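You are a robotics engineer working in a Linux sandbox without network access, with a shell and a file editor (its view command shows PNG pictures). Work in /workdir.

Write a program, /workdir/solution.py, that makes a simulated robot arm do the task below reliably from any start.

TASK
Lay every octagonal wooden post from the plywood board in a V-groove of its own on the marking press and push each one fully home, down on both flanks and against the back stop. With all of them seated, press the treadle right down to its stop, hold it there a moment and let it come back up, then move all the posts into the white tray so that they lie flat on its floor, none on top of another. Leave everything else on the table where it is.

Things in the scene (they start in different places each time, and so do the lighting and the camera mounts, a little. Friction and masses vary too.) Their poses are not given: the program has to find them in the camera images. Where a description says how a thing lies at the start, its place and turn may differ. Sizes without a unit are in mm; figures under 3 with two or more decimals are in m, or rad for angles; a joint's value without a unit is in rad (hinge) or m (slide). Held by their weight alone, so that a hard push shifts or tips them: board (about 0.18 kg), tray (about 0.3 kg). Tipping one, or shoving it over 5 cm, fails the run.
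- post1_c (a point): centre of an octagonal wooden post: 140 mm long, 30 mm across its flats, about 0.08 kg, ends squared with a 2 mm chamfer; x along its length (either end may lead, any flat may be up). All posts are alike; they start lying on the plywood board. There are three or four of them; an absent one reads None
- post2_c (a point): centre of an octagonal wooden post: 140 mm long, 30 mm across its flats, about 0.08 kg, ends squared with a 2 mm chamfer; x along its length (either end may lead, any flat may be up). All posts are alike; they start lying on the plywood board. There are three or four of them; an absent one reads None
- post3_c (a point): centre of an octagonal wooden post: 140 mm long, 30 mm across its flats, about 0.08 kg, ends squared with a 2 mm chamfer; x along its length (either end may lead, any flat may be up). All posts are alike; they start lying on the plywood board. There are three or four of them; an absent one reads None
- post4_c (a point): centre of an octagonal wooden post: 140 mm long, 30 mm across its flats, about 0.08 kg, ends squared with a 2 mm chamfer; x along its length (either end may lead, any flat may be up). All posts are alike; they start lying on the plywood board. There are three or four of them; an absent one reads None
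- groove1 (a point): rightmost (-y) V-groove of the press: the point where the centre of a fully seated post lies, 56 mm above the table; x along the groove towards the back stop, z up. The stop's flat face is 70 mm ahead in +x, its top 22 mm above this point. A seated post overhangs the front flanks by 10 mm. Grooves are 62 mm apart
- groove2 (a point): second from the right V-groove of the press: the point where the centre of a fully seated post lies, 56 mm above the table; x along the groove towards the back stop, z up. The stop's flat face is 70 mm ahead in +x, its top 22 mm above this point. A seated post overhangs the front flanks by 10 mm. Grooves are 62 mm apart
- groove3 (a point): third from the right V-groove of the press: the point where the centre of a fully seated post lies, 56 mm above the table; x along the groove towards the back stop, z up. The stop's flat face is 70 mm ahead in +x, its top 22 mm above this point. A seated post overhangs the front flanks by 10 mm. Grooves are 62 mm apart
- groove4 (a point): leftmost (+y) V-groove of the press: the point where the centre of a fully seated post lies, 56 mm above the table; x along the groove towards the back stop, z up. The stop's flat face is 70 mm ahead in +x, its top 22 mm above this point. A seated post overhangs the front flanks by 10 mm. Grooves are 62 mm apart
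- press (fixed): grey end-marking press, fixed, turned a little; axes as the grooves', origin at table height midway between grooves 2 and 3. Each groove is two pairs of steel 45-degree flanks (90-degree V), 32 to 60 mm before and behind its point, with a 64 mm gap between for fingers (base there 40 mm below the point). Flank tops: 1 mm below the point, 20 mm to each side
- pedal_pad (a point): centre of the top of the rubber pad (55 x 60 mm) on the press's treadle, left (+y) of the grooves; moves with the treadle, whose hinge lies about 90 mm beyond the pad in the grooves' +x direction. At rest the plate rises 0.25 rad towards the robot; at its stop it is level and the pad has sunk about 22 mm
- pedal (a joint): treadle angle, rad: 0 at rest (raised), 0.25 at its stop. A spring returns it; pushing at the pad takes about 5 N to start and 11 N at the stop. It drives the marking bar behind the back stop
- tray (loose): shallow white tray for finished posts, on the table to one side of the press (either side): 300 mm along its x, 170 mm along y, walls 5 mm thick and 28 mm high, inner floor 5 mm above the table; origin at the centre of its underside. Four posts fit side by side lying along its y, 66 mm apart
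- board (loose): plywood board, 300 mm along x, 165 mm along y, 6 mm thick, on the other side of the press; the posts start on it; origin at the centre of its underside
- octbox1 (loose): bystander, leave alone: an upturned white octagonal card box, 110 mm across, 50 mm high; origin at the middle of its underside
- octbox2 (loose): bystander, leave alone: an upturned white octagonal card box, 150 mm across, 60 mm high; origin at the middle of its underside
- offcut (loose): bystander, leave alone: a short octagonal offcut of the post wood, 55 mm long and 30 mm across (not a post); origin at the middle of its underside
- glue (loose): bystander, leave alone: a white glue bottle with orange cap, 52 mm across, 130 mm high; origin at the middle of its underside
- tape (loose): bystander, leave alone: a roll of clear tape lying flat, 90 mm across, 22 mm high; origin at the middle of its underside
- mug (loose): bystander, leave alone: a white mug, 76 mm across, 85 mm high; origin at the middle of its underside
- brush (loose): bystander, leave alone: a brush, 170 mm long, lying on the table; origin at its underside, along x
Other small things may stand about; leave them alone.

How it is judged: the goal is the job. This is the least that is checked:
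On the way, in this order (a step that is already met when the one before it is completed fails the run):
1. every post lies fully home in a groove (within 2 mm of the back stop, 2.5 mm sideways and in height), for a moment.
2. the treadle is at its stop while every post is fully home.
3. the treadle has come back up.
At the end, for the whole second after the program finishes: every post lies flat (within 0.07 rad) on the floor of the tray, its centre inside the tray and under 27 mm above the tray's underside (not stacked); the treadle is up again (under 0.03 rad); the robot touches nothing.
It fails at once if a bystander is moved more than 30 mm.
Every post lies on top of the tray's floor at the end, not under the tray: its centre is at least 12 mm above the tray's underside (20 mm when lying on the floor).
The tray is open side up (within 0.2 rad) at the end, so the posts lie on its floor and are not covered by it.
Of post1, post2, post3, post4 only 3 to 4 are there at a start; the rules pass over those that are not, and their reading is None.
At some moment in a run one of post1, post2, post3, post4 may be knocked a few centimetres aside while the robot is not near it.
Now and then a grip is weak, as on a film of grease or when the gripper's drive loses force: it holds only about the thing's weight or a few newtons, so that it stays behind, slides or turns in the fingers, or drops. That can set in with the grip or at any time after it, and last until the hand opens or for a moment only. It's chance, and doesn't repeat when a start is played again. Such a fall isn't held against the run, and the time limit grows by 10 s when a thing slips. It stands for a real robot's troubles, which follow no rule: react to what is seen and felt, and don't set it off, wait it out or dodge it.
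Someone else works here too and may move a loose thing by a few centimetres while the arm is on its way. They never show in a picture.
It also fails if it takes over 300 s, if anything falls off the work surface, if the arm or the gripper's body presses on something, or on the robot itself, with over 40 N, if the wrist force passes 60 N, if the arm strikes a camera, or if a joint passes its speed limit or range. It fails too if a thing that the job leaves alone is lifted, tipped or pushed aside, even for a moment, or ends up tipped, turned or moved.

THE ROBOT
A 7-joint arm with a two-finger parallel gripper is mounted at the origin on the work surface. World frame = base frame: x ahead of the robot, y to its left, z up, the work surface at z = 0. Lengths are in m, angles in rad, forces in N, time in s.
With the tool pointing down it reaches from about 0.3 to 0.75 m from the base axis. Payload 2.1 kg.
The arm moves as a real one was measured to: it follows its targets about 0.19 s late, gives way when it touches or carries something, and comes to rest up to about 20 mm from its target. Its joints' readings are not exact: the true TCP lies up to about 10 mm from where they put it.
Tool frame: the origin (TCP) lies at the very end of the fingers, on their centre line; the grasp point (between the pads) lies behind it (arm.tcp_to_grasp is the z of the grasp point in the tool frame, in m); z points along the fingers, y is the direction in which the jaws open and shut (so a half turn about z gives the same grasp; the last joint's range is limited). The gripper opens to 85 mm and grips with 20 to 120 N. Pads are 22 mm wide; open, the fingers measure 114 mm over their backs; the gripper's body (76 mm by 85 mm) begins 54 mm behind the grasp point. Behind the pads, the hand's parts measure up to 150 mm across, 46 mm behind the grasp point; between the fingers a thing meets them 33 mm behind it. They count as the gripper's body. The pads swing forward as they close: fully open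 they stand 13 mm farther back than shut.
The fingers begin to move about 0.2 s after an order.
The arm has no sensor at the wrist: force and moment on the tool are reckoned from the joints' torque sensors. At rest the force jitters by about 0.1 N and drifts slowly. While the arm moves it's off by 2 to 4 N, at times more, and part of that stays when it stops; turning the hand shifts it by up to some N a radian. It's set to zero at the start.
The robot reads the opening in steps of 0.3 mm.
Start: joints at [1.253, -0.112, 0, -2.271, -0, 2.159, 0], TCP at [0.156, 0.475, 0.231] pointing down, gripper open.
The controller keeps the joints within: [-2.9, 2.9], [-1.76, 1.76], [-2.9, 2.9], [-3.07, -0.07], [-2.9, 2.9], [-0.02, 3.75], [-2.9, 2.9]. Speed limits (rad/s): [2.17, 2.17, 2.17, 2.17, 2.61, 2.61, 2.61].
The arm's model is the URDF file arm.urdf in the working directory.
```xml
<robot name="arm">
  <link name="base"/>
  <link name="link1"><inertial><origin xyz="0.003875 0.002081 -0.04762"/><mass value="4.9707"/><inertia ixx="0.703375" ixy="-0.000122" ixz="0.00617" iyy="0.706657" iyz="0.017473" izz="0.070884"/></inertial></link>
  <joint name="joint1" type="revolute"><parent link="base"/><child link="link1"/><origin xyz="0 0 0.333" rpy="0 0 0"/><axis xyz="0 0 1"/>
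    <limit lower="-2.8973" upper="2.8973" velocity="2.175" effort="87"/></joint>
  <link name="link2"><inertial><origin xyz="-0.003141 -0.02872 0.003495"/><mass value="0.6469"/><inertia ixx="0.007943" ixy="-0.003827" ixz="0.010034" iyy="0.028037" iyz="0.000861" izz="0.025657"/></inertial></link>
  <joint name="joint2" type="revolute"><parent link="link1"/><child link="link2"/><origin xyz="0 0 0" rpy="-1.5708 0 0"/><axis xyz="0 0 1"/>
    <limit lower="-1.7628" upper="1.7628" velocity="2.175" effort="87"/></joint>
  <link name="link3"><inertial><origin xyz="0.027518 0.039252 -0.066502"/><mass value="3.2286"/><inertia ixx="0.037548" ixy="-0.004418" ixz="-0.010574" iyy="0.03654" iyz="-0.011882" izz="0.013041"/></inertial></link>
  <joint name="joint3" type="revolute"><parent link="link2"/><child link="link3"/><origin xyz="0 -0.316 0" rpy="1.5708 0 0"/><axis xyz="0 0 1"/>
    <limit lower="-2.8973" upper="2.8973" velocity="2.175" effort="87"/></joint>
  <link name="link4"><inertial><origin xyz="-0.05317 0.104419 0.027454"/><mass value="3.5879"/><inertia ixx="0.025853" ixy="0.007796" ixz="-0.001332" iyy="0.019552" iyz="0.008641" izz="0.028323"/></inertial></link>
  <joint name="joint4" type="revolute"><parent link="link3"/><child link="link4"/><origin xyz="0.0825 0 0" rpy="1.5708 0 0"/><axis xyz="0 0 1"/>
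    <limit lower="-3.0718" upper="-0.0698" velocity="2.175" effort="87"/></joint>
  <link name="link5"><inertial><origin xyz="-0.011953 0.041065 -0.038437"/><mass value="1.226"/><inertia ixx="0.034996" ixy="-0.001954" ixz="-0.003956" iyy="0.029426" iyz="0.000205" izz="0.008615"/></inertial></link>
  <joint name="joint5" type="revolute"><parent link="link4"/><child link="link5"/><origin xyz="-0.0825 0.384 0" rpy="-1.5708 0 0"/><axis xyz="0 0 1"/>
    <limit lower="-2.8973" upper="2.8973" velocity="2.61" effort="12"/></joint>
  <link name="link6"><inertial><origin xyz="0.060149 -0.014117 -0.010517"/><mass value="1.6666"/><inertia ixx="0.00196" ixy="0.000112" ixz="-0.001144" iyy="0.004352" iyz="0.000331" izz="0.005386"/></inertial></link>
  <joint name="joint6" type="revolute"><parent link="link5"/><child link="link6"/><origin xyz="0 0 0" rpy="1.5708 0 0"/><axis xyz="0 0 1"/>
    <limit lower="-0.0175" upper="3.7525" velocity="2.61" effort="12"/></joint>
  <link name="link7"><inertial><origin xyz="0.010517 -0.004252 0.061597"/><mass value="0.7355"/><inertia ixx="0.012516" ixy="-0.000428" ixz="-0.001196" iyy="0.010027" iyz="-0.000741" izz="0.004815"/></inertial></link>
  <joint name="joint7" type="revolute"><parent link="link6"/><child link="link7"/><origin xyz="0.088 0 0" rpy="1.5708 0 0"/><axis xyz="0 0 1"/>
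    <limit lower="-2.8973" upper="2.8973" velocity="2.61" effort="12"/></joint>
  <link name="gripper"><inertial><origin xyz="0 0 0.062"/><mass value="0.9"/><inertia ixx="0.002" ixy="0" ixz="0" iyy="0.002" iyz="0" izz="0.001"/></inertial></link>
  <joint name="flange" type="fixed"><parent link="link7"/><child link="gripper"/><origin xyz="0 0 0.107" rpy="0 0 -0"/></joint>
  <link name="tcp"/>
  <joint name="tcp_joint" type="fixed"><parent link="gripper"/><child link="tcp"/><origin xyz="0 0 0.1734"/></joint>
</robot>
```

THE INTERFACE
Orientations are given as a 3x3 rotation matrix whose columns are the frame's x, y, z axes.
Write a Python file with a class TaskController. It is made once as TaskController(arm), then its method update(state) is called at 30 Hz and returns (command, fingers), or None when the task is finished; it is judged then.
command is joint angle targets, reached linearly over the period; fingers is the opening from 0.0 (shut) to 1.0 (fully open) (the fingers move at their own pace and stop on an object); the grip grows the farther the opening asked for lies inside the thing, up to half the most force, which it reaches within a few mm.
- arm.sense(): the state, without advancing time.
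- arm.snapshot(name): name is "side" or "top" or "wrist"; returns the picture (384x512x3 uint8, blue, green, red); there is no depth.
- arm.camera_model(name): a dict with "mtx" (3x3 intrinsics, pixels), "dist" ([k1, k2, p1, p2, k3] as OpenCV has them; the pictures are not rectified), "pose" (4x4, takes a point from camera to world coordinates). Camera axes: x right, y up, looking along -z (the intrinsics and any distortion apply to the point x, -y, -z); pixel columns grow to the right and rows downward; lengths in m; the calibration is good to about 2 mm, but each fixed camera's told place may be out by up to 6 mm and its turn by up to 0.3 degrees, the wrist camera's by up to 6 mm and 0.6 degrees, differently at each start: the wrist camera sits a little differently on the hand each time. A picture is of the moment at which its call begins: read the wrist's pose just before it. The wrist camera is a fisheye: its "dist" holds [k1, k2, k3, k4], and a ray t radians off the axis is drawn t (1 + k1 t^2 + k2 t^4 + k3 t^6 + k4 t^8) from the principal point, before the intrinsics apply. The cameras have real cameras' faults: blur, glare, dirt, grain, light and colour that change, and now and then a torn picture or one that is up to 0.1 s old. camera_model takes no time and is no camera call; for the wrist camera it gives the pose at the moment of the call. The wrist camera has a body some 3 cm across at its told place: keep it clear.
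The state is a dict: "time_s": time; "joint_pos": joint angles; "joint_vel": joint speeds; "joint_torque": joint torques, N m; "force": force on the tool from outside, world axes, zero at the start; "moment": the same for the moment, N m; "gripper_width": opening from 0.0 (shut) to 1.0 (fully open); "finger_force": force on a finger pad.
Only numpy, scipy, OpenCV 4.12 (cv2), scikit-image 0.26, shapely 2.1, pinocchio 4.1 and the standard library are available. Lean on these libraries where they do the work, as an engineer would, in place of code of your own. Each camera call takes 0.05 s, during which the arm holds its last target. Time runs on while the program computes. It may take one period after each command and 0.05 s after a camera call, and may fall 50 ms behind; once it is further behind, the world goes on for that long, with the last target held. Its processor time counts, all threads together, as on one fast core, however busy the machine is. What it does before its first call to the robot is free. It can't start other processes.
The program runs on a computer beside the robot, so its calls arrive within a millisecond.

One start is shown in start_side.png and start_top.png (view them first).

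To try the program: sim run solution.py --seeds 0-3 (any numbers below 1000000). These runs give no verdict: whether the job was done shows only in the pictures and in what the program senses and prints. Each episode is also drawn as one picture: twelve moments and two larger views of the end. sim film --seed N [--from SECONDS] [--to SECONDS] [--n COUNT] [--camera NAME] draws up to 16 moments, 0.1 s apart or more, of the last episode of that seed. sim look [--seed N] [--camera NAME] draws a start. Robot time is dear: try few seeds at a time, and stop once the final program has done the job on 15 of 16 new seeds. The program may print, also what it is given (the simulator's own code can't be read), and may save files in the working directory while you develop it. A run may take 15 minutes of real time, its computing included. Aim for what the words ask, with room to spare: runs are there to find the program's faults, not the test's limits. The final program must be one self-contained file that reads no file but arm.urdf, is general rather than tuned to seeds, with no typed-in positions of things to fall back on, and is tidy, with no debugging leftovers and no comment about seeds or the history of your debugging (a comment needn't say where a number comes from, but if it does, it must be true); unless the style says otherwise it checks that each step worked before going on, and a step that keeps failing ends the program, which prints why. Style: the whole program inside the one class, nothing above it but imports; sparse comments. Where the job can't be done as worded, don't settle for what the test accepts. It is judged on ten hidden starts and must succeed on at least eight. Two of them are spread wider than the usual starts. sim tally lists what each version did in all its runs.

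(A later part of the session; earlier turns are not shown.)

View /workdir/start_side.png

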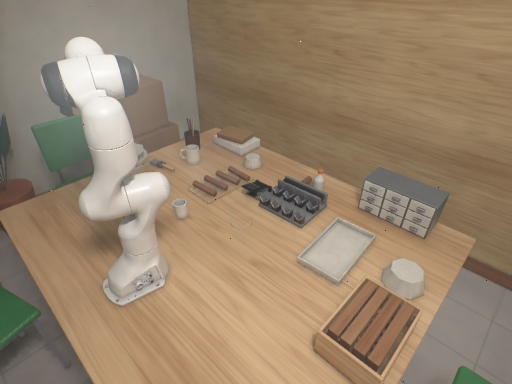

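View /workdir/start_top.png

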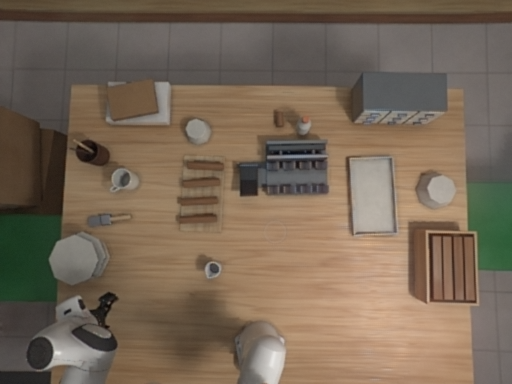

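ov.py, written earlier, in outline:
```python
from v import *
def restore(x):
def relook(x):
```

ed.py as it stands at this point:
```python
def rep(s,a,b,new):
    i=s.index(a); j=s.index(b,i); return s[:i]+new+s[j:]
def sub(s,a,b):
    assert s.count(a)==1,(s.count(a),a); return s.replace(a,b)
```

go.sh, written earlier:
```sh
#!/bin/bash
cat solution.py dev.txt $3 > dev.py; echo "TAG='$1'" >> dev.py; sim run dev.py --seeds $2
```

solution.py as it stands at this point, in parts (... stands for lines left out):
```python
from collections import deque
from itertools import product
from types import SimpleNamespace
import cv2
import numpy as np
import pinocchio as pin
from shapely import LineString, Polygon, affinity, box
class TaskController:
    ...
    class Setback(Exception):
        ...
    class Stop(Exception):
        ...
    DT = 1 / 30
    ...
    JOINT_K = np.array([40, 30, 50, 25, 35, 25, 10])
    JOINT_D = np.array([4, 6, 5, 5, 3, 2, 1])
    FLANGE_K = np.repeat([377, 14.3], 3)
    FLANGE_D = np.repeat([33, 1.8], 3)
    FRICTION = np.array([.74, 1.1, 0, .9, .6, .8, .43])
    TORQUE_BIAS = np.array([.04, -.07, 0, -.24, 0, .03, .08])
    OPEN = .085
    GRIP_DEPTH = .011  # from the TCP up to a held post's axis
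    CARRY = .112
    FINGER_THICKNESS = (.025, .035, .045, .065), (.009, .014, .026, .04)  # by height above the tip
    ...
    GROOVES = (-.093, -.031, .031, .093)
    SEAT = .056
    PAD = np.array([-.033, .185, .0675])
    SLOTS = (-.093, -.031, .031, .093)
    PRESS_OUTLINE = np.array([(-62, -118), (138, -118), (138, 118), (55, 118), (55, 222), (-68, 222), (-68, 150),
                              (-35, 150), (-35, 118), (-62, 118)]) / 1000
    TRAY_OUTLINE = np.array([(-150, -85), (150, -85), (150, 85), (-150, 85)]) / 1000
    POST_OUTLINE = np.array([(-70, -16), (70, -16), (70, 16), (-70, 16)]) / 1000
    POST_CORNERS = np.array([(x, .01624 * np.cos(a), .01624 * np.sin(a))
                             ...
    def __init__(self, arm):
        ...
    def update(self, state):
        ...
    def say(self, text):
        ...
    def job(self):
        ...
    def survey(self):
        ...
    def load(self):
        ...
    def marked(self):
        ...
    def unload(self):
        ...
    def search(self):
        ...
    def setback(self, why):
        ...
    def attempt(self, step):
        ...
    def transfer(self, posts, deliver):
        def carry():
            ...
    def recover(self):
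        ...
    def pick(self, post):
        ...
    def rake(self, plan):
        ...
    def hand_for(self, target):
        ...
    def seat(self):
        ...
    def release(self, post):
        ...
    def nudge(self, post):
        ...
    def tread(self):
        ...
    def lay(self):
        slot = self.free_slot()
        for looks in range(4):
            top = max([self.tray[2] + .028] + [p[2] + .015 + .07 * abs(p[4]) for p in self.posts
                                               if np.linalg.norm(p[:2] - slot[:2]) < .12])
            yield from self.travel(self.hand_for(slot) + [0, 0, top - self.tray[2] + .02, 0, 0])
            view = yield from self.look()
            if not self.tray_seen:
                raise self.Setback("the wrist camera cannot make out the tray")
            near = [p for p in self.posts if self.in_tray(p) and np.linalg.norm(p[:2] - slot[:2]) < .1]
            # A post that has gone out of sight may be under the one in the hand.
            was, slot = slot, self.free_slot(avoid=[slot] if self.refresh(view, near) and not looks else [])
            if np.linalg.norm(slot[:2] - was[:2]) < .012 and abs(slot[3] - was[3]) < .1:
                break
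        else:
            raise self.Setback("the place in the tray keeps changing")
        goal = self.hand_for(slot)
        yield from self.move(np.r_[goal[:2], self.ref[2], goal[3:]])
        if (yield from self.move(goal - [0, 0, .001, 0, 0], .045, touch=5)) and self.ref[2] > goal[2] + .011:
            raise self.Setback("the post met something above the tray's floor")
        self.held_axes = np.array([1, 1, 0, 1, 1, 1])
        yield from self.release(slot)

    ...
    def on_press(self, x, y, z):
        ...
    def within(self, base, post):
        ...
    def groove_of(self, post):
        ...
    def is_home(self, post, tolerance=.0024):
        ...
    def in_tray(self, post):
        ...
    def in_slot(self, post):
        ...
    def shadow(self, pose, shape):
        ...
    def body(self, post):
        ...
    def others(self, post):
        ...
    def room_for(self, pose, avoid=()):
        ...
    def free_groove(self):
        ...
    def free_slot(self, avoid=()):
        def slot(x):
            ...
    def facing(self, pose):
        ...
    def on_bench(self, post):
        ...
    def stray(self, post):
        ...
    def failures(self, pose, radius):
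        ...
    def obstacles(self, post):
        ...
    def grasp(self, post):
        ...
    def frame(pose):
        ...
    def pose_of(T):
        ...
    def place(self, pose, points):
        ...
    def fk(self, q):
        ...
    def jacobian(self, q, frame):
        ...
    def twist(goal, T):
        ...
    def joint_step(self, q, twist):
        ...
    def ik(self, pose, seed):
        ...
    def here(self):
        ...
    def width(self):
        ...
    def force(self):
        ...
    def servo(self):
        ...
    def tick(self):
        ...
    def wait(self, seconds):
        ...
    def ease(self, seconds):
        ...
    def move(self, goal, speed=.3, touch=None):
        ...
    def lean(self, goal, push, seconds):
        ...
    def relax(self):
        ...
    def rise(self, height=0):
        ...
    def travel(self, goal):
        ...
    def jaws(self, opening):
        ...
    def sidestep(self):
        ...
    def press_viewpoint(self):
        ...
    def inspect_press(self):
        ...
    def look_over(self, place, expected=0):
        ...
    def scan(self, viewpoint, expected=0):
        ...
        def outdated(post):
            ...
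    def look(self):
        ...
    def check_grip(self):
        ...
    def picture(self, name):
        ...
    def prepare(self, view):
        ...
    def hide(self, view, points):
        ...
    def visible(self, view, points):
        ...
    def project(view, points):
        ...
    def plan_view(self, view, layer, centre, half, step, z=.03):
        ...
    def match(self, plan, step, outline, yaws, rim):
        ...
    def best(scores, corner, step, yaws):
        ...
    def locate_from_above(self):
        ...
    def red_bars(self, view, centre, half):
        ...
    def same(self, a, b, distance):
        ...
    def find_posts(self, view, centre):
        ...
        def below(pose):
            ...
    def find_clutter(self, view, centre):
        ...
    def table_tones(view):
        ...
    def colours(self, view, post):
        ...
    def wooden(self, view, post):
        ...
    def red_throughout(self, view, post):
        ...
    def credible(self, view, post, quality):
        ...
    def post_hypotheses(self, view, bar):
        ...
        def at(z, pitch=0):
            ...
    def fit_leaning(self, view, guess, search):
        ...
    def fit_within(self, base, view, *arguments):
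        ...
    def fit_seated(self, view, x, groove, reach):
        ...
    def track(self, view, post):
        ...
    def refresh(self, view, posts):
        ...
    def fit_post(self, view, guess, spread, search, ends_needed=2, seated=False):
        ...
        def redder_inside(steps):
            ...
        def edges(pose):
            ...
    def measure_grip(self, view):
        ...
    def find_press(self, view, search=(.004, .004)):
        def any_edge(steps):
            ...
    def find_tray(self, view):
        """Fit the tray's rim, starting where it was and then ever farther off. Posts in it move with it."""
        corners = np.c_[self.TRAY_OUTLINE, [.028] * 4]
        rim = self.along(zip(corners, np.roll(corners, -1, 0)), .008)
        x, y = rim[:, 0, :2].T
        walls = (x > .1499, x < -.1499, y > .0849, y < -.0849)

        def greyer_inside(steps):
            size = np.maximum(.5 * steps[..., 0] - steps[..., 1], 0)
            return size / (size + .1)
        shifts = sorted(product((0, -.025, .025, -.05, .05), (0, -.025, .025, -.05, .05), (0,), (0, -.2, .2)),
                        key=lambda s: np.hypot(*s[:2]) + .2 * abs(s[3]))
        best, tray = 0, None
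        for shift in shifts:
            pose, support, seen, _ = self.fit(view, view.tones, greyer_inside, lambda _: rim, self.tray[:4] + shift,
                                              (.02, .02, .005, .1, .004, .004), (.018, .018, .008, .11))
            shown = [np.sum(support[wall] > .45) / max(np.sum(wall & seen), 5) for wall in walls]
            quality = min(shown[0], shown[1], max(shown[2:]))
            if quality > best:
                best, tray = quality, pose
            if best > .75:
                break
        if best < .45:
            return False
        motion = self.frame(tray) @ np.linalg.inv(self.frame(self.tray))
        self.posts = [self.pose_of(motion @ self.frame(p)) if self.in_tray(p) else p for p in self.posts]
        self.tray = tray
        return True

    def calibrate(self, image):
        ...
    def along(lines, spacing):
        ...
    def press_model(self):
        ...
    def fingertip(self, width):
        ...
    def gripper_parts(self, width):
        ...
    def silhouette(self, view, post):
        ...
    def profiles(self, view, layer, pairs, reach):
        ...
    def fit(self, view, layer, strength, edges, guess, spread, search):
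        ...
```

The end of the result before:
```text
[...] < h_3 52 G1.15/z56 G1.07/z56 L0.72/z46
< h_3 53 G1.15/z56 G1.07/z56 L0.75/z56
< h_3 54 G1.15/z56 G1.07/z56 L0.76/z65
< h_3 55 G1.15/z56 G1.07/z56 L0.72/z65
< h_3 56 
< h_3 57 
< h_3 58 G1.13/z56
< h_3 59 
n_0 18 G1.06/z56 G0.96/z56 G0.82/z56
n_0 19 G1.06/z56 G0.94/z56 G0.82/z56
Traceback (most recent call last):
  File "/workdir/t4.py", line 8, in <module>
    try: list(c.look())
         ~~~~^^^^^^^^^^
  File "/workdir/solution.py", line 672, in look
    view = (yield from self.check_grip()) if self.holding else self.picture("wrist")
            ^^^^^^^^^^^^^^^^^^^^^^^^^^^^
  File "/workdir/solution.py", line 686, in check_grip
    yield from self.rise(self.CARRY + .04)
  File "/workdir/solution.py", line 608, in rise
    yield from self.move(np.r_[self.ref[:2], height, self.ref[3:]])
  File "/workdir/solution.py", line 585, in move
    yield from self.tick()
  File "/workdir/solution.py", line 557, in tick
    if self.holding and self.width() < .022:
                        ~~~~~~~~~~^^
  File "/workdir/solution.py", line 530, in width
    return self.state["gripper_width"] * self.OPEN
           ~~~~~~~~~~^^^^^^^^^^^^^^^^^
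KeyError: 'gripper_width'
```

```bash
cd /workdir && ./go.sh o 211 | cut -c1-200; ./go.sh p 214 | cut -c1-200; sim tally | tail -3
```

```text
seed 211: ran (142.55 s, 5.07 s of it while the program computed)
  peaks (forces smoothed over 0.04 s; joint_speed as a share of its limit): {'wrist_N': 28.67, 'joint_speed': 0.51}; upsets: ['tray was moved 22 mm at 13.6 s', 'post4 knocked at 30.0 s']
  printed:
      5.5 s  4 posts found
     34.8 s  the post is not where it was
     70.2 s  treadle down 22.6 mm under 28.5 N, the last 7 N moved it 0.3 mm
     84.3 s  the post met something above the tray's floor
    140.4 s  done: 4 posts marked and in the tray
    saved o_0
seed 211 drawn, picture: /workdir/pics/film_67_211.png
1 run
seed 214: ran (119.55 s, 5.88 s of it while the program computed)
  peaks (forces smoothed over 0.04 s; joint_speed as a share of its limit): {'wrist_N': 28.68, 'joint_speed': 0.55}; upsets: ['post4 knocked at 32.0 s', 'tray was moved 24 mm at 58.2 s']
  printed:
      5.6 s  3 posts found
     48.5 s  nudge [-18.3  31.5  55.9   0.9  -0.   -0. ]
     62.4 s  treadle down 22.9 mm under 28.7 N, the last 7 N moved it 0.2 mm
     65.7 s  the marking is not confirmed
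     76.9 s  treadle down 23.0 mm under 28.5 N, the last 7 N moved it 0.2 mm
    117.6 s  done: 3 posts marked and in the tray
    saved p_0
seed 214 drawn, picture: /workdir/pics/film_68_214.png
1 run
version 19, dev.py: 1 runs, on seeds 211; peak wrist force 29 N, highest fall 0 mm, largest shift of a thing to be left alone 4 mm
version 20, dev.py: 1 runs, on seeds 214; peak wrist force 29 N, highest fall 2 mm, largest shift of a thing to be left alone 2 mm
The program as it stands hasn't run.
```

```bash
cd /workdir && grep -n -A14 'SAY treadle' d/o_0.txt | cut -c1-220; grep -o 'look#[0-9]* .*tray \[[^]]*\] True' d/o_0.txt | sed 's/at.*tray//'; grep -A5 'SAY treadle' d/p_0.txt | cut -c1-200 | head -6; I=$(grep 'True grip' d/o_0.txt | head -4 | sed 's/.*look#\([0-9]*\).*/\1/' | paste -sd,); python3 ov.py o_0 $I n
```

View /workdir/m.png

```text
38: 70.2 SAY treadle down 22.6 mm under 28.5 N, the last 7 N moved it 0.3 mm
39- 73.5 look#20 at [ 608.3   82.3  151.3 -110.     0. ] press [ 543.3   39.3    1.3 -110.2   -0.7    0.1] tray [ 455. -220.    0.    0.] False grip  known 4
40- 73.5       groove [-0.  -0.4  0.  -1.  -0.2] q 1.15
41- 73.5       groove [ 0.2 -0.5  0.  -2.3 -0.2] q 1.15
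42- 73.5       groove [-0.  -0.2 -0.   0.8 -0.1] q 1.15
43- 73.5       groove [-0.   0.3  0.  -0.7 -0. ] q 1.15
44- 76.3 look#21 at [ 532.9  -53.5   93.3 -111.2    0. ] press [ 547.    36.2    2.  -108.3    0.6    3. ] tray [ 455. -220.    0.    0.] False grip  known 4
45- 76.3       groove [ 0.5  0.7 -0.  -0.5 -0.2]
46- 76.3       groove [ 0.6  0.2 -0.1  0.4 -0.1]
47- 82.1 look#23 at [  362.2  -221.     57.6 -1567.9    -0. ] press [ 547.    36.2    2.  -108.3    0.6    3. ] tray [ 450.2 -222.5    3.7  -44.8] True grip [-1.1 -0.6  9.7 -4.5 -6.5] known 3
48- 84.3 SAY the post met something above the tray's floor
49- 91.3 look#24 at [ 605.6   19.3  152.  -108.3    0. ] press [ 545.3   38.6    1.2 -109.5   -0.3    0.7] tray [ 450.2 -222.5    3.7  -44.8] False grip  known 3
50- 91.3       groove [-0.2 -0.2 -0.   0.4 -0. ] q 1.15
51- 91.3       groove [-0.  -0.3 -0.   1.8 -0.1] q 1.15
52- 91.3       groove [-0.2  0.3 -0.  -0.8 -0.1] q 1.15
look#23  [ 450.2 -222.5    3.7  -44.8] True
look#25  [ 487.9 -227.1    2.8  -39. ] True
look#28  [ 488.2 -223.6    3.   -36.2] True
look#31  [ 488.  -221.5    2.   -36.5] True
look#34  [ 487.7 -219.5    1.3  -35.9] True
look#37  [ 487.2 -217.4    1.   -36.5] True
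look#38  [ 488.9 -222.7    1.7  -38.8] True
 62.4 SAY treadle down 22.9 mm under 28.7 N, the last 7 N moved it 0.2 mm
 65.7 look#16 at [599.8 -49.3 150.9 -24.6   0. ] press [539.6 -67.5   0.9 -24.5  -1.    2.3] tray [480. 300.   0.  60.] False grip  known 3
 65.7       groove [ 0.1 -0.  -0.1  1.5 -0. ] q 1.08
 65.7       groove [ 0.1 -0.4 -0.   2.8  0. ] q 1.05
 65.7       groove [-15.9  -0.9  -0.    0.3   0. ] q 0.86
 65.7 SAY the marking is not confirmed
```

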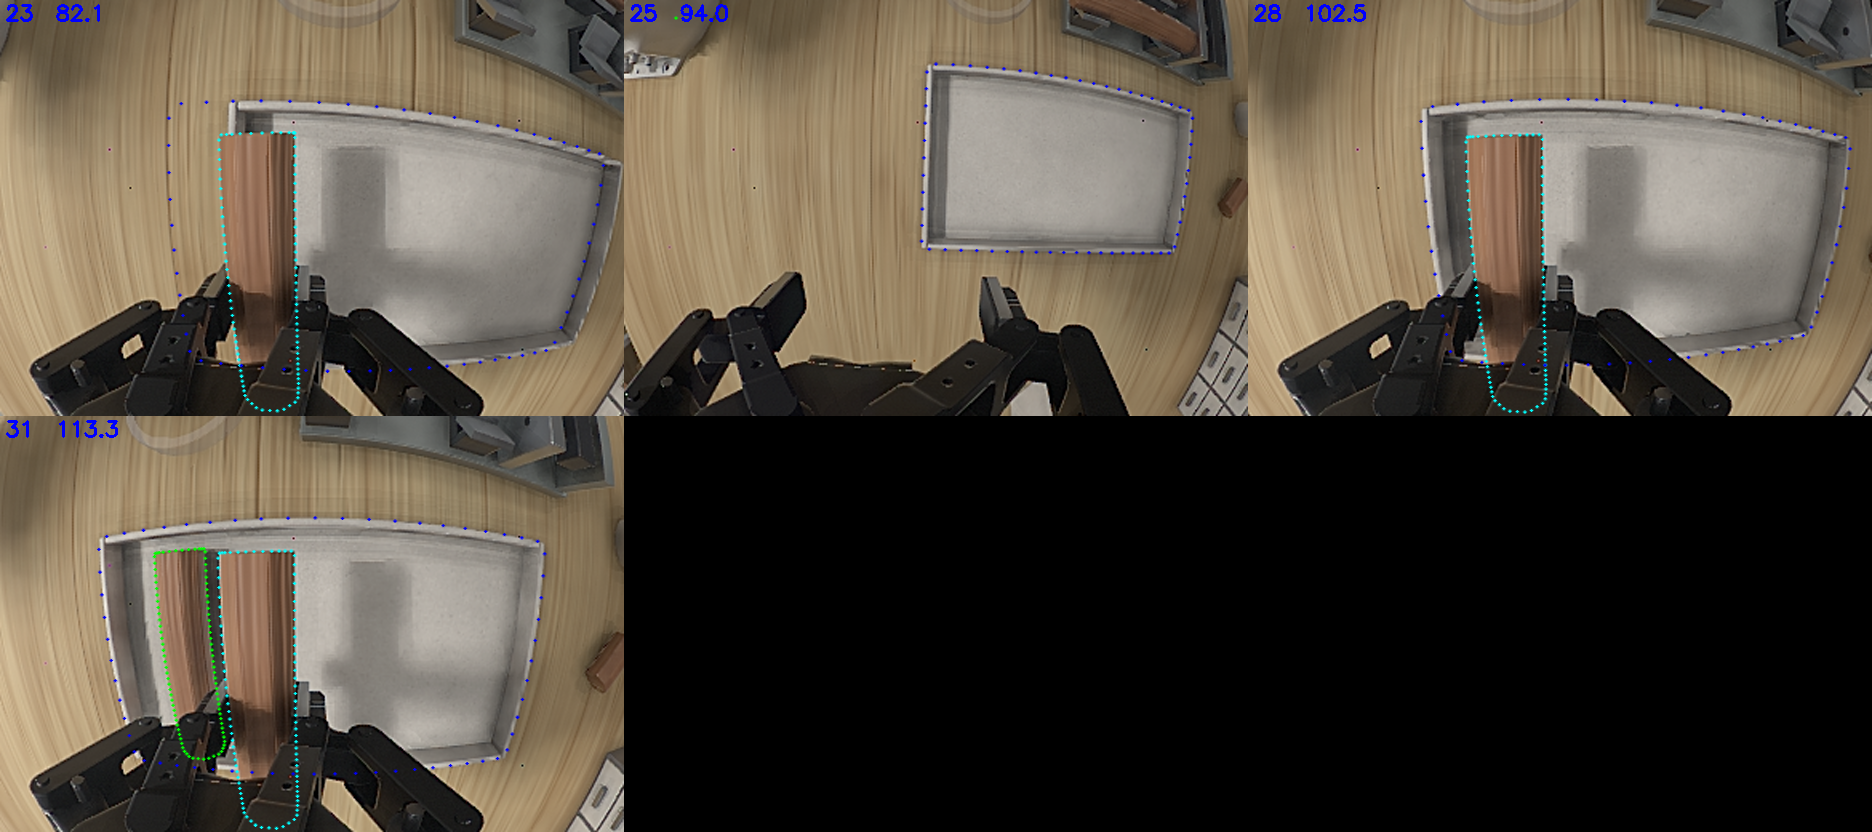

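```bash
cd /workdir && cat > t13.py <<'E'
from ov import *
np.set_printoptions(precision=2,suppress=True)
of=c.fit; rec=[]
def fit(view,layer,strength,edges,*a):
    r=of(view,layer,strength,edges,*a)
    if strength.__name__=='greyer_inside':
        pose,sup,seen,pts=r; x,y=pts[:,:2].T; W=(x>.1499,x<-.1499,y>.0849,y<-.0849)
        f=lambda th:(lambda s:min(s[0],s[1],max(s[2:])))([np.sum(sup[w]>th)/max(np.sum(w&seen),5) for w in W])
        rec.append((f(.45),f(.6),f(.7),pose))
    return r
c.fit=fit
for n in sys.argv[1:]:
  out=[]
  for i,x in enumerate(load(n)[1][:70]):
    if x['kind']!='look': continue
    v=restore(x); c.ref=c.pose_of(v.hand)[:5]
    if not (np.abs(c.within(c.tray,c.ref)[:2])<(.19,.11)).all(): continue
    if c.holding and x['grip'] is not None: c.hide(v,c.place(c.pose_of(v.hand@c.frame((0,0,0,0,0,np.pi))@c.frame(c.grip)),c.POST_CORNERS*1.06))
    rec.clear(); c.find_tray(v); b=max(rec,key=lambda r:r[0]); out.append('%.2f/%.2f/%.2f'%b[:3]+('(%d)'%len(rec) if len(rec)>1 else ''))
  print(n,' '.join(out))
E
python3 t13.py o_0 p_0 n_0 e_0 e_1 e_2 f_0 f_1 f_2 f_3 f_4 f_5 g_0 g_1 g_2 g_3 h_0 h_1 i_1 i_2 i_3 k_0 m_0 m_1 m_2 m_3
```

```text
o_0 0.48/0.05/0.00(75) 1.00/1.00/0.95(5) 1.00/1.00/0.95 1.00/1.00/1.00 1.00/1.00/1.00 1.00/1.00/1.00 1.00/1.00/1.00
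p_0 1.00/1.00/0.76 1.00/1.00/0.94 1.00/1.00/0.95 1.00/1.00/0.93 1.00/1.00/1.00
n_0 1.00/1.00/0.90 1.00/1.00/0.80 1.00/1.00/1.00 1.00/1.00/1.00 1.00/1.00/1.00
e_0 1.00/1.00/1.00 1.00/1.00/1.00 1.00/1.00/1.00 1.00/1.00/0.76 1.00/1.00/0.95
e_1 1.00/1.00/1.00 1.00/1.00/1.00 1.00/1.00/1.00 1.00/1.00/1.00 1.00/1.00/1.00 1.00/1.00/1.00
e_2 1.00/1.00/1.00 1.00/1.00/1.00 1.00/1.00/1.00 1.00/1.00/1.00 1.00/1.00/0.95(7) 1.00/1.00/1.00(7) 1.00/1.00/1.00 1.00/1.00/0.81 1.00/1.00/1.00 1.00/1.00/0.81 1.00/1.00/1.00 1.00/1.00/0.90 1.00/1.00/1.00 1.00/1.00/0.90 1.00/1.00/1.00 1.00/1.00/0.81 1.00/1.00/1.00 1.00/1.00/0.95 1.00/1.00/1.00 1.00/1.00/0.86
f_0 1.00/1.00/1.00 1.00/1.00/1.00 1.00/1.00/0.80 1.00/0.97/0.74 1.00/0.85/0.55 1.00/1.00/1.00
f_1 1.00/1.00/0.94 1.00/1.00/1.00 1.00/1.00/1.00 1.00/1.00/0.92 1.00/1.00/1.00 1.00/1.00/0.95 1.00/1.00/1.00 1.00/1.00/1.00
f_2 1.00/0.88/0.61 0.84/0.74/0.13 1.00/1.00/0.88 1.00/1.00/1.00 1.00/1.00/0.95 1.00/1.00/1.00 1.00/1.00/1.00 1.00/1.00/1.00
f_3 1.00/1.00/0.92 1.00/1.00/0.95 1.00/1.00/0.95 1.00/1.00/1.00 1.00/1.00/1.00 1.00/1.00/1.00 1.00/1.00/1.00
f_4 1.00/1.00/1.00 1.00/1.00/1.00 1.00/1.00/1.00 1.00/0.90/0.81 1.00/1.00/0.90 1.00/1.00/1.00
f_5 1.00/1.00/0.76 1.00/1.00/1.00 1.00/0.95/0.81 1.00/1.00/0.92 1.00/1.00/0.90 1.00/0.95/0.69 1.00/1.00/1.00 1.00/1.00/1.00 1.00/1.00/1.00 1.00/1.00/0.76 1.00/1.00/0.43 1.00/1.00/1.00 1.00/1.00/1.00
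g_0 1.00/1.00/1.00 1.00/1.00/1.00 1.00/1.00/1.00 1.00/1.00/0.95
g_1 1.00/1.00/0.82 1.00/0.92/0.67 1.00/1.00/1.00 1.00/1.00/1.00 1.00/1.00/1.00 1.00/1.00/1.00
g_2 0.94/0.94/0.91(2) 1.00/1.00/1.00 1.00/1.00/1.00 1.00/1.00/1.00 1.00/1.00/1.00 1.00/1.00/1.00 1.00/1.00/1.00 1.00/1.00/1.00 1.00/1.00/1.00 1.00/1.00/1.00 1.00/1.00/1.00 1.00/1.00/1.00 1.00/1.00/1.00 1.00/1.00/1.00 1.00/1.00/1.00 1.00/1.00/1.00 1.00/1.00/1.00 1.00/1.00/1.00 1.00/1.00/1.00 1.00/1.00/1.00 1.00/1.00/1.00 1.00/1.00/1.00 1.00/1.00/1.00 1.00/1.00/1.00 1.00/1.00/1.00
g_3 1.00/1.00/0.83 1.00/1.00/1.00 1.00/1.00/1.00 1.00/1.00/1.00 1.00/1.00/1.00 1.00/1.00/1.00 1.00/1.00/1.00
h_0 
h_1 1.00/1.00/1.00 1.00/1.00/1.00 1.00/1.00/1.00 1.00/1.00/1.00 1.00/1.00/0.95
i_1 1.00/1.00/0.97 1.00/1.00/1.00 1.00/1.00/0.97 1.00/1.00/1.00
i_2 1.00/1.00/0.97 1.00/1.00/1.00 1.00/1.00/0.97 1.00/1.00/0.95
i_3 1.00/1.00/1.00 0.92/0.87/0.84 1.00/1.00/1.00 0.89/0.89/0.87 1.00/1.00/1.00 1.00/1.00/1.00 1.00/1.00/1.00
k_0 1.00/1.00/0.84 1.00/1.00/0.79 1.00/1.00/0.79 1.00/1.00/0.90 1.00/1.00/0.14
m_0 1.00/1.00/0.76(5) 1.00/1.00/0.81 1.00/1.00/0.90 1.00/1.00/1.00 1.00/1.00/1.00 1.00/1.00/1.00 1.00/1.00/1.00
m_1 1.00/1.00/0.86 1.00/0.94/0.75 1.00/1.00/0.80 1.00/1.00/0.90 1.00/0.86/0.62
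m_2 1.00/1.00/0.38 1.00/1.00/0.85 1.00/1.00/0.88 1.00/1.00/0.62 1.00/1.00/0.81
m_3 1.00/1.00/0.97(6) 1.00/1.00/1.00 1.00/1.00/1.00 1.00/1.00/1.00 1.00/1.00/1.00 1.00/1.00/1.00 1.00/1.00/1.00 1.00/1.00/1.00
```

```bash
cd /workdir && python3 - <<'E'
from ed import *
s=open('solution.py').read()
s=sub(s,"        if best < .45:","        if best < .7:")
s=sub(s,"""            if not self.tray_seen:
                raise self.Setback("the wrist camera cannot make out the tray")
""","""            if not self.tray_seen:  # the post in the hand may hide an end wall
                yield from self.travel(self.hand_for(np.r_[self.tray[:2], self.CARRY + .02, slot[3:]]))
                yield from self.look()
                if not self.tray_seen:
                    raise self.Setback("the wrist camera cannot make out the tray")
                slot = self.free_slot()
                continue
""")
open('solution.py','w').write(s)
E
./go.sh q 211 | cut -c1-200;  grep -o 'look#[0-9]* .*tray \[[^]]*\] [A-Za-z]* grip \[' d/q_0.txt | sed 's/press.*tray//' | tail -7; sim tally | tail -2
```

```text
seed 211: ran (133.98 s, 5.12 s of it while the program computed)
  peaks (forces smoothed over 0.04 s; joint_speed as a share of its limit): {'wrist_N': 28.65, 'joint_speed': 0.51}; upsets: ['tray was moved 22 mm at 13.6 s', 'post4 knocked at 30.0 s']
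  printed:
      5.6 s  4 posts found
     34.9 s  the post is not where it was
     70.3 s  treadle down 22.5 mm under 28.3 N, the last 7 N moved it 0.3 mm
     95.2 s  the post slipped from the fingers
    131.9 s  done: 4 posts marked and in the tray
    saved q_0
seed 211 drawn, picture: /workdir/pics/film_69_211.png
1 run
look#17 at [ 546.2  131.1   98.3 -102.3   -0. ]  [ 455. -220.    0.    0.] False grip [
look#23 at [  362.3  -221.     57.6 -1567.8    -0. ]  [ 455. -220.    0.    0.] False grip [
look#24 at [  455.6  -221.    122.3 -1566.1    -0. ]  [ 485.3 -221.4    2.   -48.6] True grip [
look#25 at [  393.1  -217.8    60.5 -1614.4    -0. ]  [ 485.3 -223.     2.9  -47. ] True grip [
look#30 at [  454.7  -222.1    67.3 -1616.7    -0. ]  [ 485.4 -221.1    2.1  -46.8] True grip [
look#33 at [  517.   -222.3    66.3 -1613.5    -0. ]  [ 485.1 -219.     1.1  -46. ] True grip [
look#36 at [  578.5  -223.8    66.1 -1614.4    -0. ]  [ 484.6 -217.     0.9  -46.3] True grip [
version 21, dev.py: 1 runs, on seeds 211; peak wrist force 29 N, highest fall 1 mm, largest shift of a thing to be left alone 4 mm
The program as it stands hasn't run.
```

```bash
cd /workdir && sim run solution.py --seeds 300-307 | grep -v drawn | cut -c1-230 | sed 's/(forces smoothed.*limit)//'; sim tally | tail -1; sim run solution.py --seeds 308-315 | cut -c1-230| sed 's/(forces smoothed.*limit)//'; sim tally | tail -1
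```

```text
seed 300: ran (119.64 s, 1.99 s of it while the program computed)
  peaks : {'wrist_N': 27.21, 'joint_speed': 0.5}; upsets: ['tray was moved 15 mm at 13.8 s']
  printed:
      6.5 s  4 posts found
     65.7 s  treadle down 23.9 mm under 26.7 N, the last 7 N moved it 0.3 mm
    117.9 s  done: 4 posts marked and in the tray
seed 301: ran (118.85 s, 2.02 s of it while the program computed)
  peaks : {'wrist_N': 29.51, 'joint_speed': 0.57}; upsets: ['tray was moved 23 mm at 13.1 s']
  printed:
      5.8 s  4 posts found
     65.5 s  treadle down 22.0 mm under 28.6 N, the last 7 N moved it 0.2 mm
    117.3 s  done: 4 posts marked and in the tray
seed 302: ran (119.82 s, 1.72 s of it while the program computed)
  peaks : {'wrist_N': 27.63, 'joint_speed': 0.51}; upsets: ['tray was moved 35 mm at 60.2 s']
  printed:
      6.5 s  4 posts found
     64.5 s  treadle down 22.6 mm under 25.6 N, the last 7 N moved it 0.3 mm
    118.1 s  done: 4 posts marked and in the tray
seed 303: ran (135.49 s, 4.22 s of it while the program computed)
  peaks : {'wrist_N': 28.03, 'joint_speed': 0.5}; upsets: ['post4 knocked at 59.3 s']
  printed:
      5.4 s  4 posts found
     63.5 s  treadle down 23.7 mm under 26.0 N, the last 7 N moved it 0.3 mm
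     66.9 s  the marking is not confirmed
     81.4 s  treadle down 23.2 mm under 26.5 N, the last 7 N moved it 0.3 mm
    133.9 s  done: 4 posts marked and in the tray
seed 304: ran (115.12 s, 1.68 s of it while the program computed)
  peaks : {'wrist_N': 28.08, 'joint_speed': 0.5}
  printed:
      5.3 s  4 posts found
     63.3 s  treadle down 23.5 mm under 28.2 N, the last 7 N moved it 0.3 mm
    113.4 s  done: 4 posts marked and in the tray
seed 305: ran (139.14 s, 2.59 s of it while the program computed)
  peaks : {'wrist_N': 28.59, 'joint_speed': 0.54}; upsets: ['tray was moved 32 mm at 13.2 s', 'post2 knocked at 19.4 s']
  printed:
      5.8 s  4 posts found
     35.2 s  the post is not where it was
     43.6 s  a post had to be moved to make room for the fingers
     78.4 s  treadle down 22.6 mm under 27.1 N, the last 7 N moved it 0.2 mm
     86.8 s  the post slipped from the fingers
    137.6 s  done: 4 posts marked and in the tray
seed 306: ran (105.42 s, 2.36 s of it while the program computed)
  peaks : {'wrist_N': 27.6, 'joint_speed': 0.56}; upsets: ['tray was moved 31 mm at 20.6 s']
  printed:
      5.8 s  3 posts found
     11.0 s  the post slipped from the fingers
     62.5 s  treadle down 24.8 mm under 25.6 N, the last 7 N moved it 0.2 mm
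    103.6 s  done: 3 posts marked and in the tray
seed 307: ran (98.07 s, 1.93 s of it while the program computed)
  peaks : {'wrist_N': 28.11, 'joint_speed': 0.49}
  printed:
      6.3 s  3 posts found
     55.3 s  treadle down 23.1 mm under 28.9 N, the last 7 N moved it 0.3 mm
     96.2 s  done: 3 posts marked and in the tray
8 run
version 22, solution.py as it stands: 8 runs, on seeds 300-307; peak wrist force 30 N, highest fall 1 mm, largest shift of a thing to be left alone 4 mm
seed 308: ran (118.53 s, 1.95 s of it while the program computed)
  peaks : {'wrist_N': 28.1, 'joint_speed': 0.5}; upsets: ['tray was moved 21 mm at 59.3 s', 'post2 knocked at 74.0 s']
  printed:
      5.7 s  4 posts found
     63.6 s  treadle down 22.3 mm under 27.5 N, the last 7 N moved it 0.3 mm
    116.8 s  done: 4 posts marked and in the tray
seed 309: ran (122.97 s, 2.56 s of it while the program computed)
  peaks : {'wrist_N': 29.98, 'joint_speed': 0.55}; upsets: ['post1 knocked at 44.4 s']
  printed:
      5.5 s  4 posts found
     70.4 s  treadle down 21.6 mm under 29.4 N, the last 7 N moved it 0.2 mm
    121.2 s  done: 4 posts marked and in the tray
seed 310: ran (115.37 s, 2.03 s of it while the program computed)
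  peaks : {'wrist_N': 28.71, 'joint_speed': 0.55}
  printed:
      5.5 s  4 posts found
     63.4 s  treadle down 23.1 mm under 29.2 N, the last 7 N moved it 0.2 mm
    113.7 s  done: 4 posts marked and in the tray
seed 311: ran (121.81 s, 2.46 s of it while the program computed)
  peaks : {'wrist_N': 28.12, 'joint_speed': 0.5}; upsets: ['post2 knocked at 38.4 s']
  printed:
      5.8 s  4 posts found
     47.2 s  the post is not where it was
     68.9 s  treadle down 22.3 mm under 26.1 N, the last 7 N moved it 0.3 mm
    120.1 s  done: 4 posts marked and in the tray
seed 312: ran (126.4 s, 2.58 s of it while the program computed)
  peaks : {'wrist_N': 28.18, 'joint_speed': 0.55}; upsets: ['post2 knocked at 22.1 s', 'tray was moved 31 mm at 68.0 s']
  printed:
      5.8 s  4 posts found
     71.5 s  treadle down 23.5 mm under 27.8 N, the last 7 N moved it 0.2 mm
    124.7 s  done: 4 posts marked and in the tray
seed 313: ran (99.08 s, 2.03 s of it while the program computed)
  peaks : {'wrist_N': 28.33, 'joint_speed': 0.51}; upsets: ['tray was moved 16 mm at 13.5 s', 'post4 knocked at 56.4 s']
  printed:
      6.1 s  3 posts found
     56.5 s  treadle down 22.6 mm under 26.8 N, the last 7 N moved it 0.3 mm
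     97.3 s  done: 3 posts marked and in the tray
seed 314: ran (115.96 s, 1.68 s of it while the program computed)
  peaks : {'wrist_N': 28.34, 'joint_speed': 0.56}; upsets: ['tray was moved 18 mm at 13.1 s', 'post3 knocked at 45.1 s']
  printed:
      5.3 s  4 posts found
     63.7 s  treadle down 24.3 mm under 29.5 N, the last 7 N moved it 0.2 mm
    114.3 s  done: 4 posts marked and in the tray
seed 315: ran (114.74 s, 1.51 s of it while the program computed)
  peaks : {'wrist_N': 29.66, 'joint_speed': 0.58}; upsets: ['post3 knocked at 62.0 s']
  printed:
      5.6 s  4 posts found
     63.0 s  treadle down 22.5 mm under 28.7 N, the last 7 N moved it 0.2 mm
    113.3 s  done: 4 posts marked and in the tray
seed 308 drawn, picture: /workdir/pics/film_85_308.png
seed 309 drawn, picture: /workdir/pics/film_85_309.png
seed 310 drawn, picture: /workdir/pics/film_85_310.png
seed 311 drawn, picture: /workdir/pics/film_85_311.png
seed 312 drawn, picture: /workdir/pics/film_85_312.png
seed 313 drawn, picture: /workdir/pics/film_85_313.png
seed 314 drawn, picture: /workdir/pics/film_85_314.png
seed 315 drawn, picture: /workdir/pics/film_85_315.png
8 run
version 22, solution.py as it stands: 16 runs, on seeds 300-315; peak wrist force 30 N, highest fall 1 mm, largest shift of a thing to be left alone 9 mm
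```

```bash
cd /workdir && cat > t14.py <<'E'
import cv2,numpy as np,glob,subprocess
W=[];O=[]
for s in range(300,316):
    f=cv2.imread(glob.glob('pics/film_*_%d.png'%s)[0])
    w=f[675:,:600][90:290,150:450].copy(); w=cv2.resize(w,None,fx=1.6,fy=1.6); cv2.putText(w,str(s),(5,20),0,.7,(255,0,0),2); W.append(w)
    p=subprocess.run('sim look --seed %d --camera top'%s,shell=True,capture_output=True,text=True).stdout.split()[-1]
    a=cv2.resize(cv2.imread(p),(600,450),interpolation=cv2.INTER_CUBIC); b=f[675:,600:]
    g=lambda x:(lambda g:(g-cv2.GaussianBlur(g,(0,0),25))/g.std())(cv2.cvtColor(x,cv2.COLOR_BGR2GRAY).astype('f4'))
    A,B=g(a),g(b); im=(128+60*np.dstack([A,A,B])).clip(0,255).astype('u1')[100:370,60:560].copy(); cv2.putText(im,str(s),(5,20),0,.7,(0,255,255),2); O.append(im)
for n,I in (('m.png',W),('m2.png',O)): cv2.imwrite(n,np.vstack([np.hstack(I[i:i+4]) for i in range(0,16,4)]))
E
python3 t14.py; head -12 solution.py; grep -n '#' solution.py | cut -c1-170; grep -niE 'seed[s ]|debug|todo' solution.py
```

View /workdir/m.png

View /workdir/m2.png

```text
from collections import deque
from itertools import product
from types import SimpleNamespace

import cv2
import numpy as np
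import pinocchio as pin
from shapely import LineString, Polygon, affinity, box


class TaskController:
    """Poses are (x, y, z, yaw, pitch, roll) in the world as the joint readings put it; trailing zeros may be left out."""
21:    # Stiffness, damping and friction of the arm, fitted to its logged motion.
30:    GRIP_DEPTH = .011  # from the TCP up to a held post's axis
32:    FINGER_THICKNESS = (.025, .035, .045, .065), (.009, .014, .026, .04)  # by height above the tip
33:    # Shapes, each in its own frame.
84:    # ---- The job ----
217:    # ---- Handling ----
222:        self.failed_grasps.append(plan.centred)  # until it has worked
238:        if plan.room < .005:  # shoulder the neighbour aside with the back of a finger
281:        fingers_fit = abs(self.grip[0]) < .015  # else they would stand on the flanks: let go just above, and nudge later
349:            if not self.tray_seen:  # the post in the hand may hide an end wall
357:            # A post that has gone out of sight may be under the one in the hand.
370:    # ---- Where things are, and where they fit ----
465:        for shift in (0, -.012, .012, -.025, .025):  # farther out, the post would swing down
487:    # ---- Motion ----
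632:    # ---- Looking ----
711:        # Where the red channel is overexposed, the thing is redder than it looks.
825:        for _, known in found:  # posts that touch show as one bar
944:            return pairs[(np.abs(x) < .028) | (x < -.063)] if seated else pairs  # the flanks and the stop mirror the post
1036:    # ---- Edge models and their fitting ----
```

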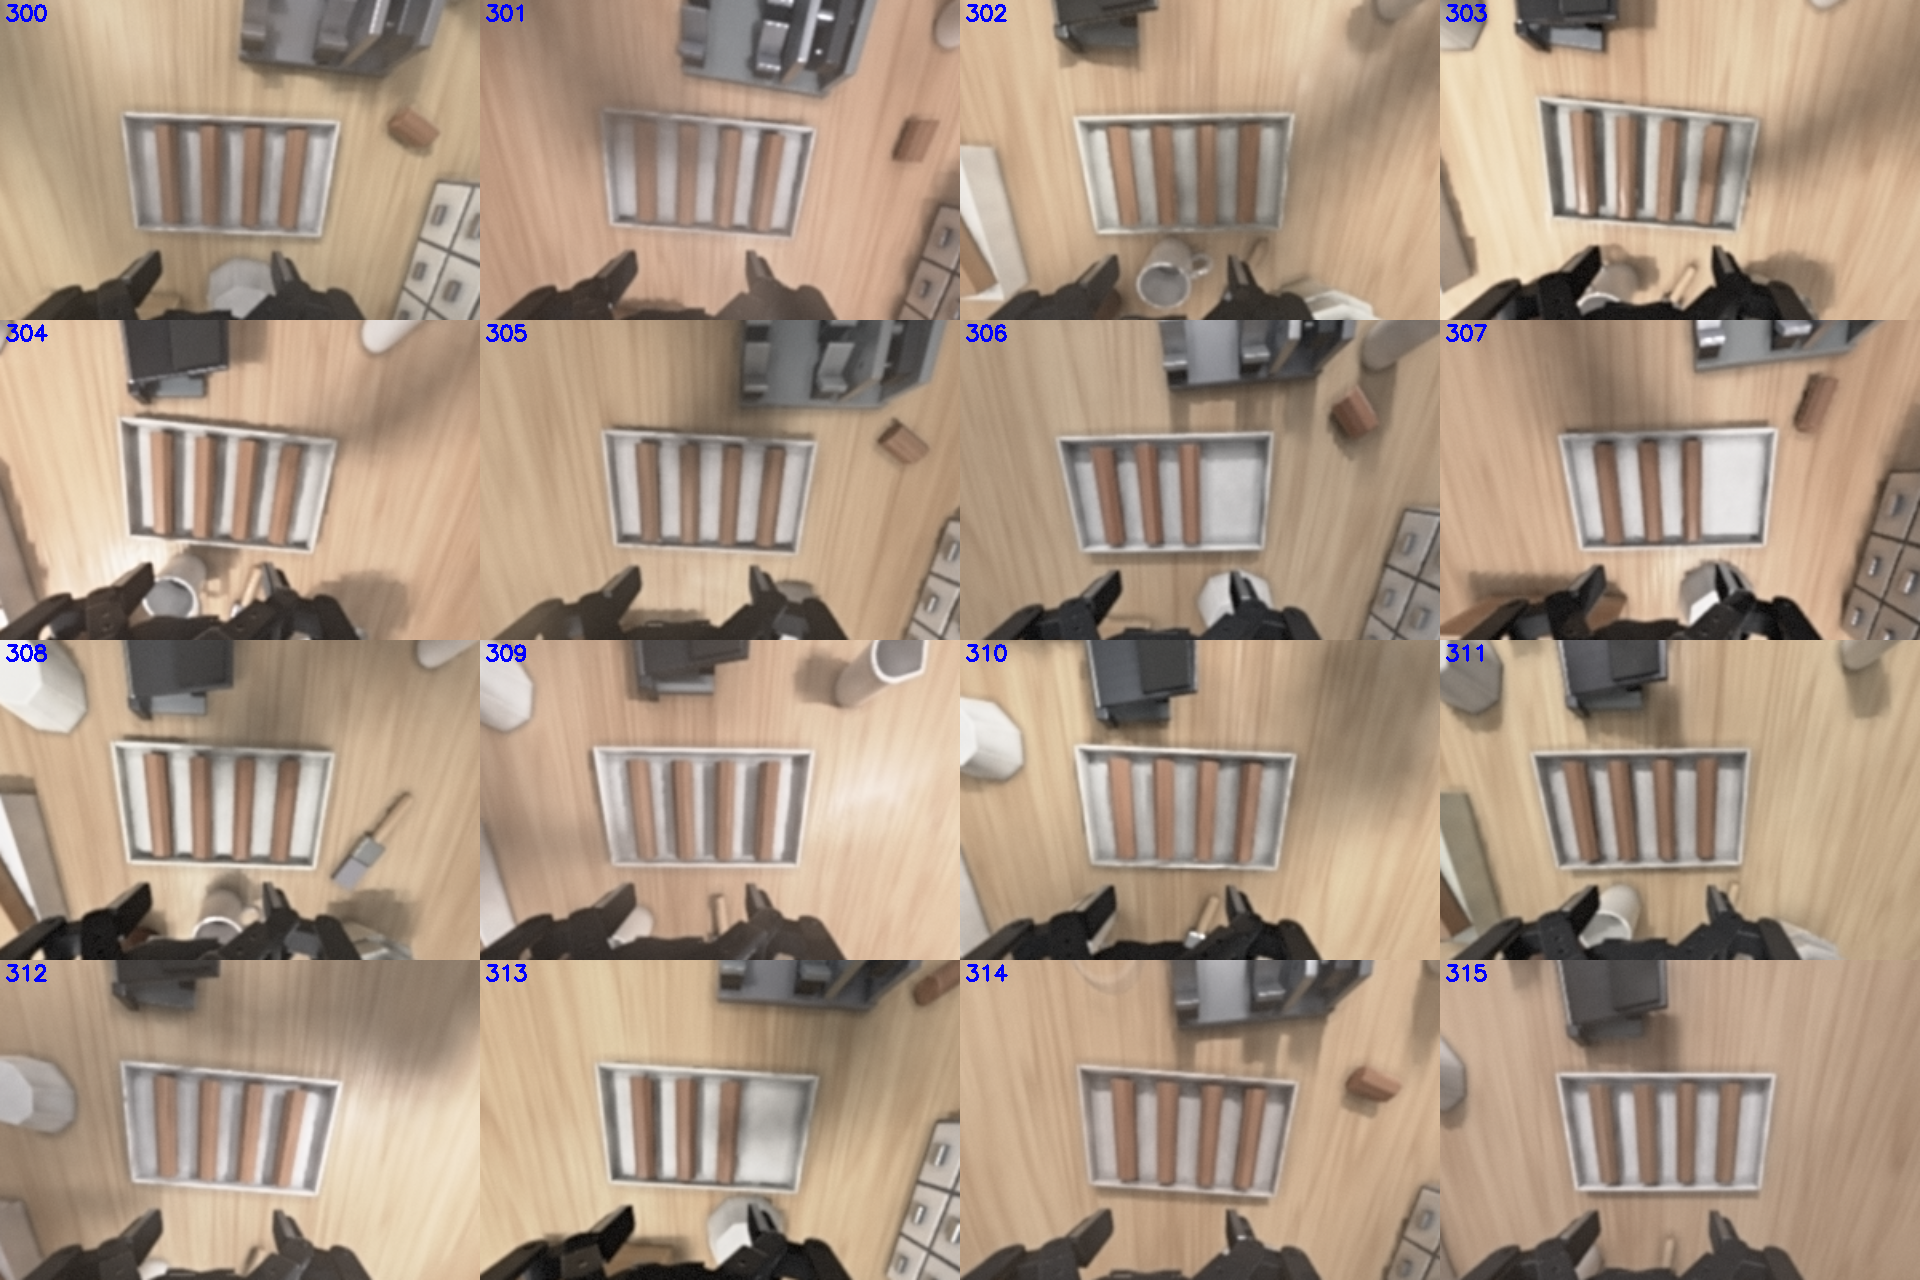

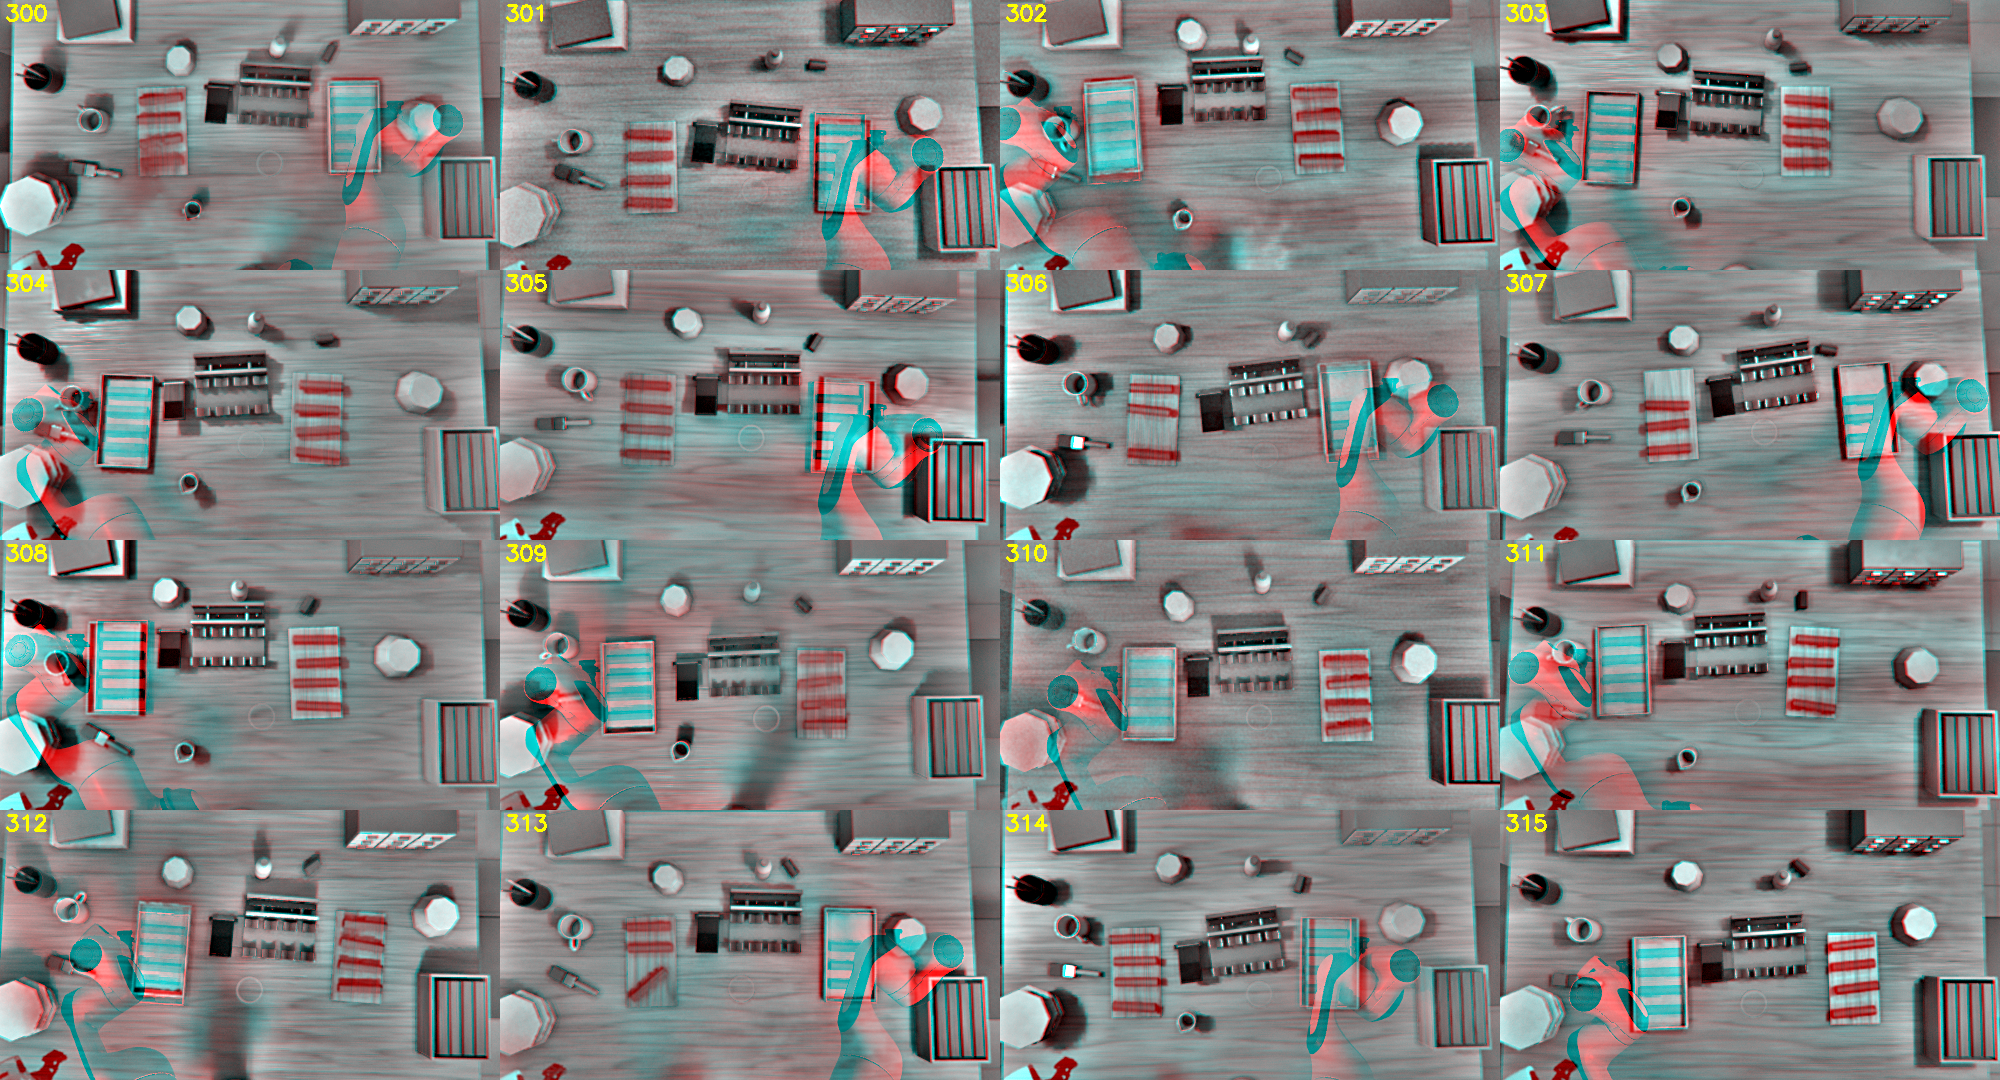

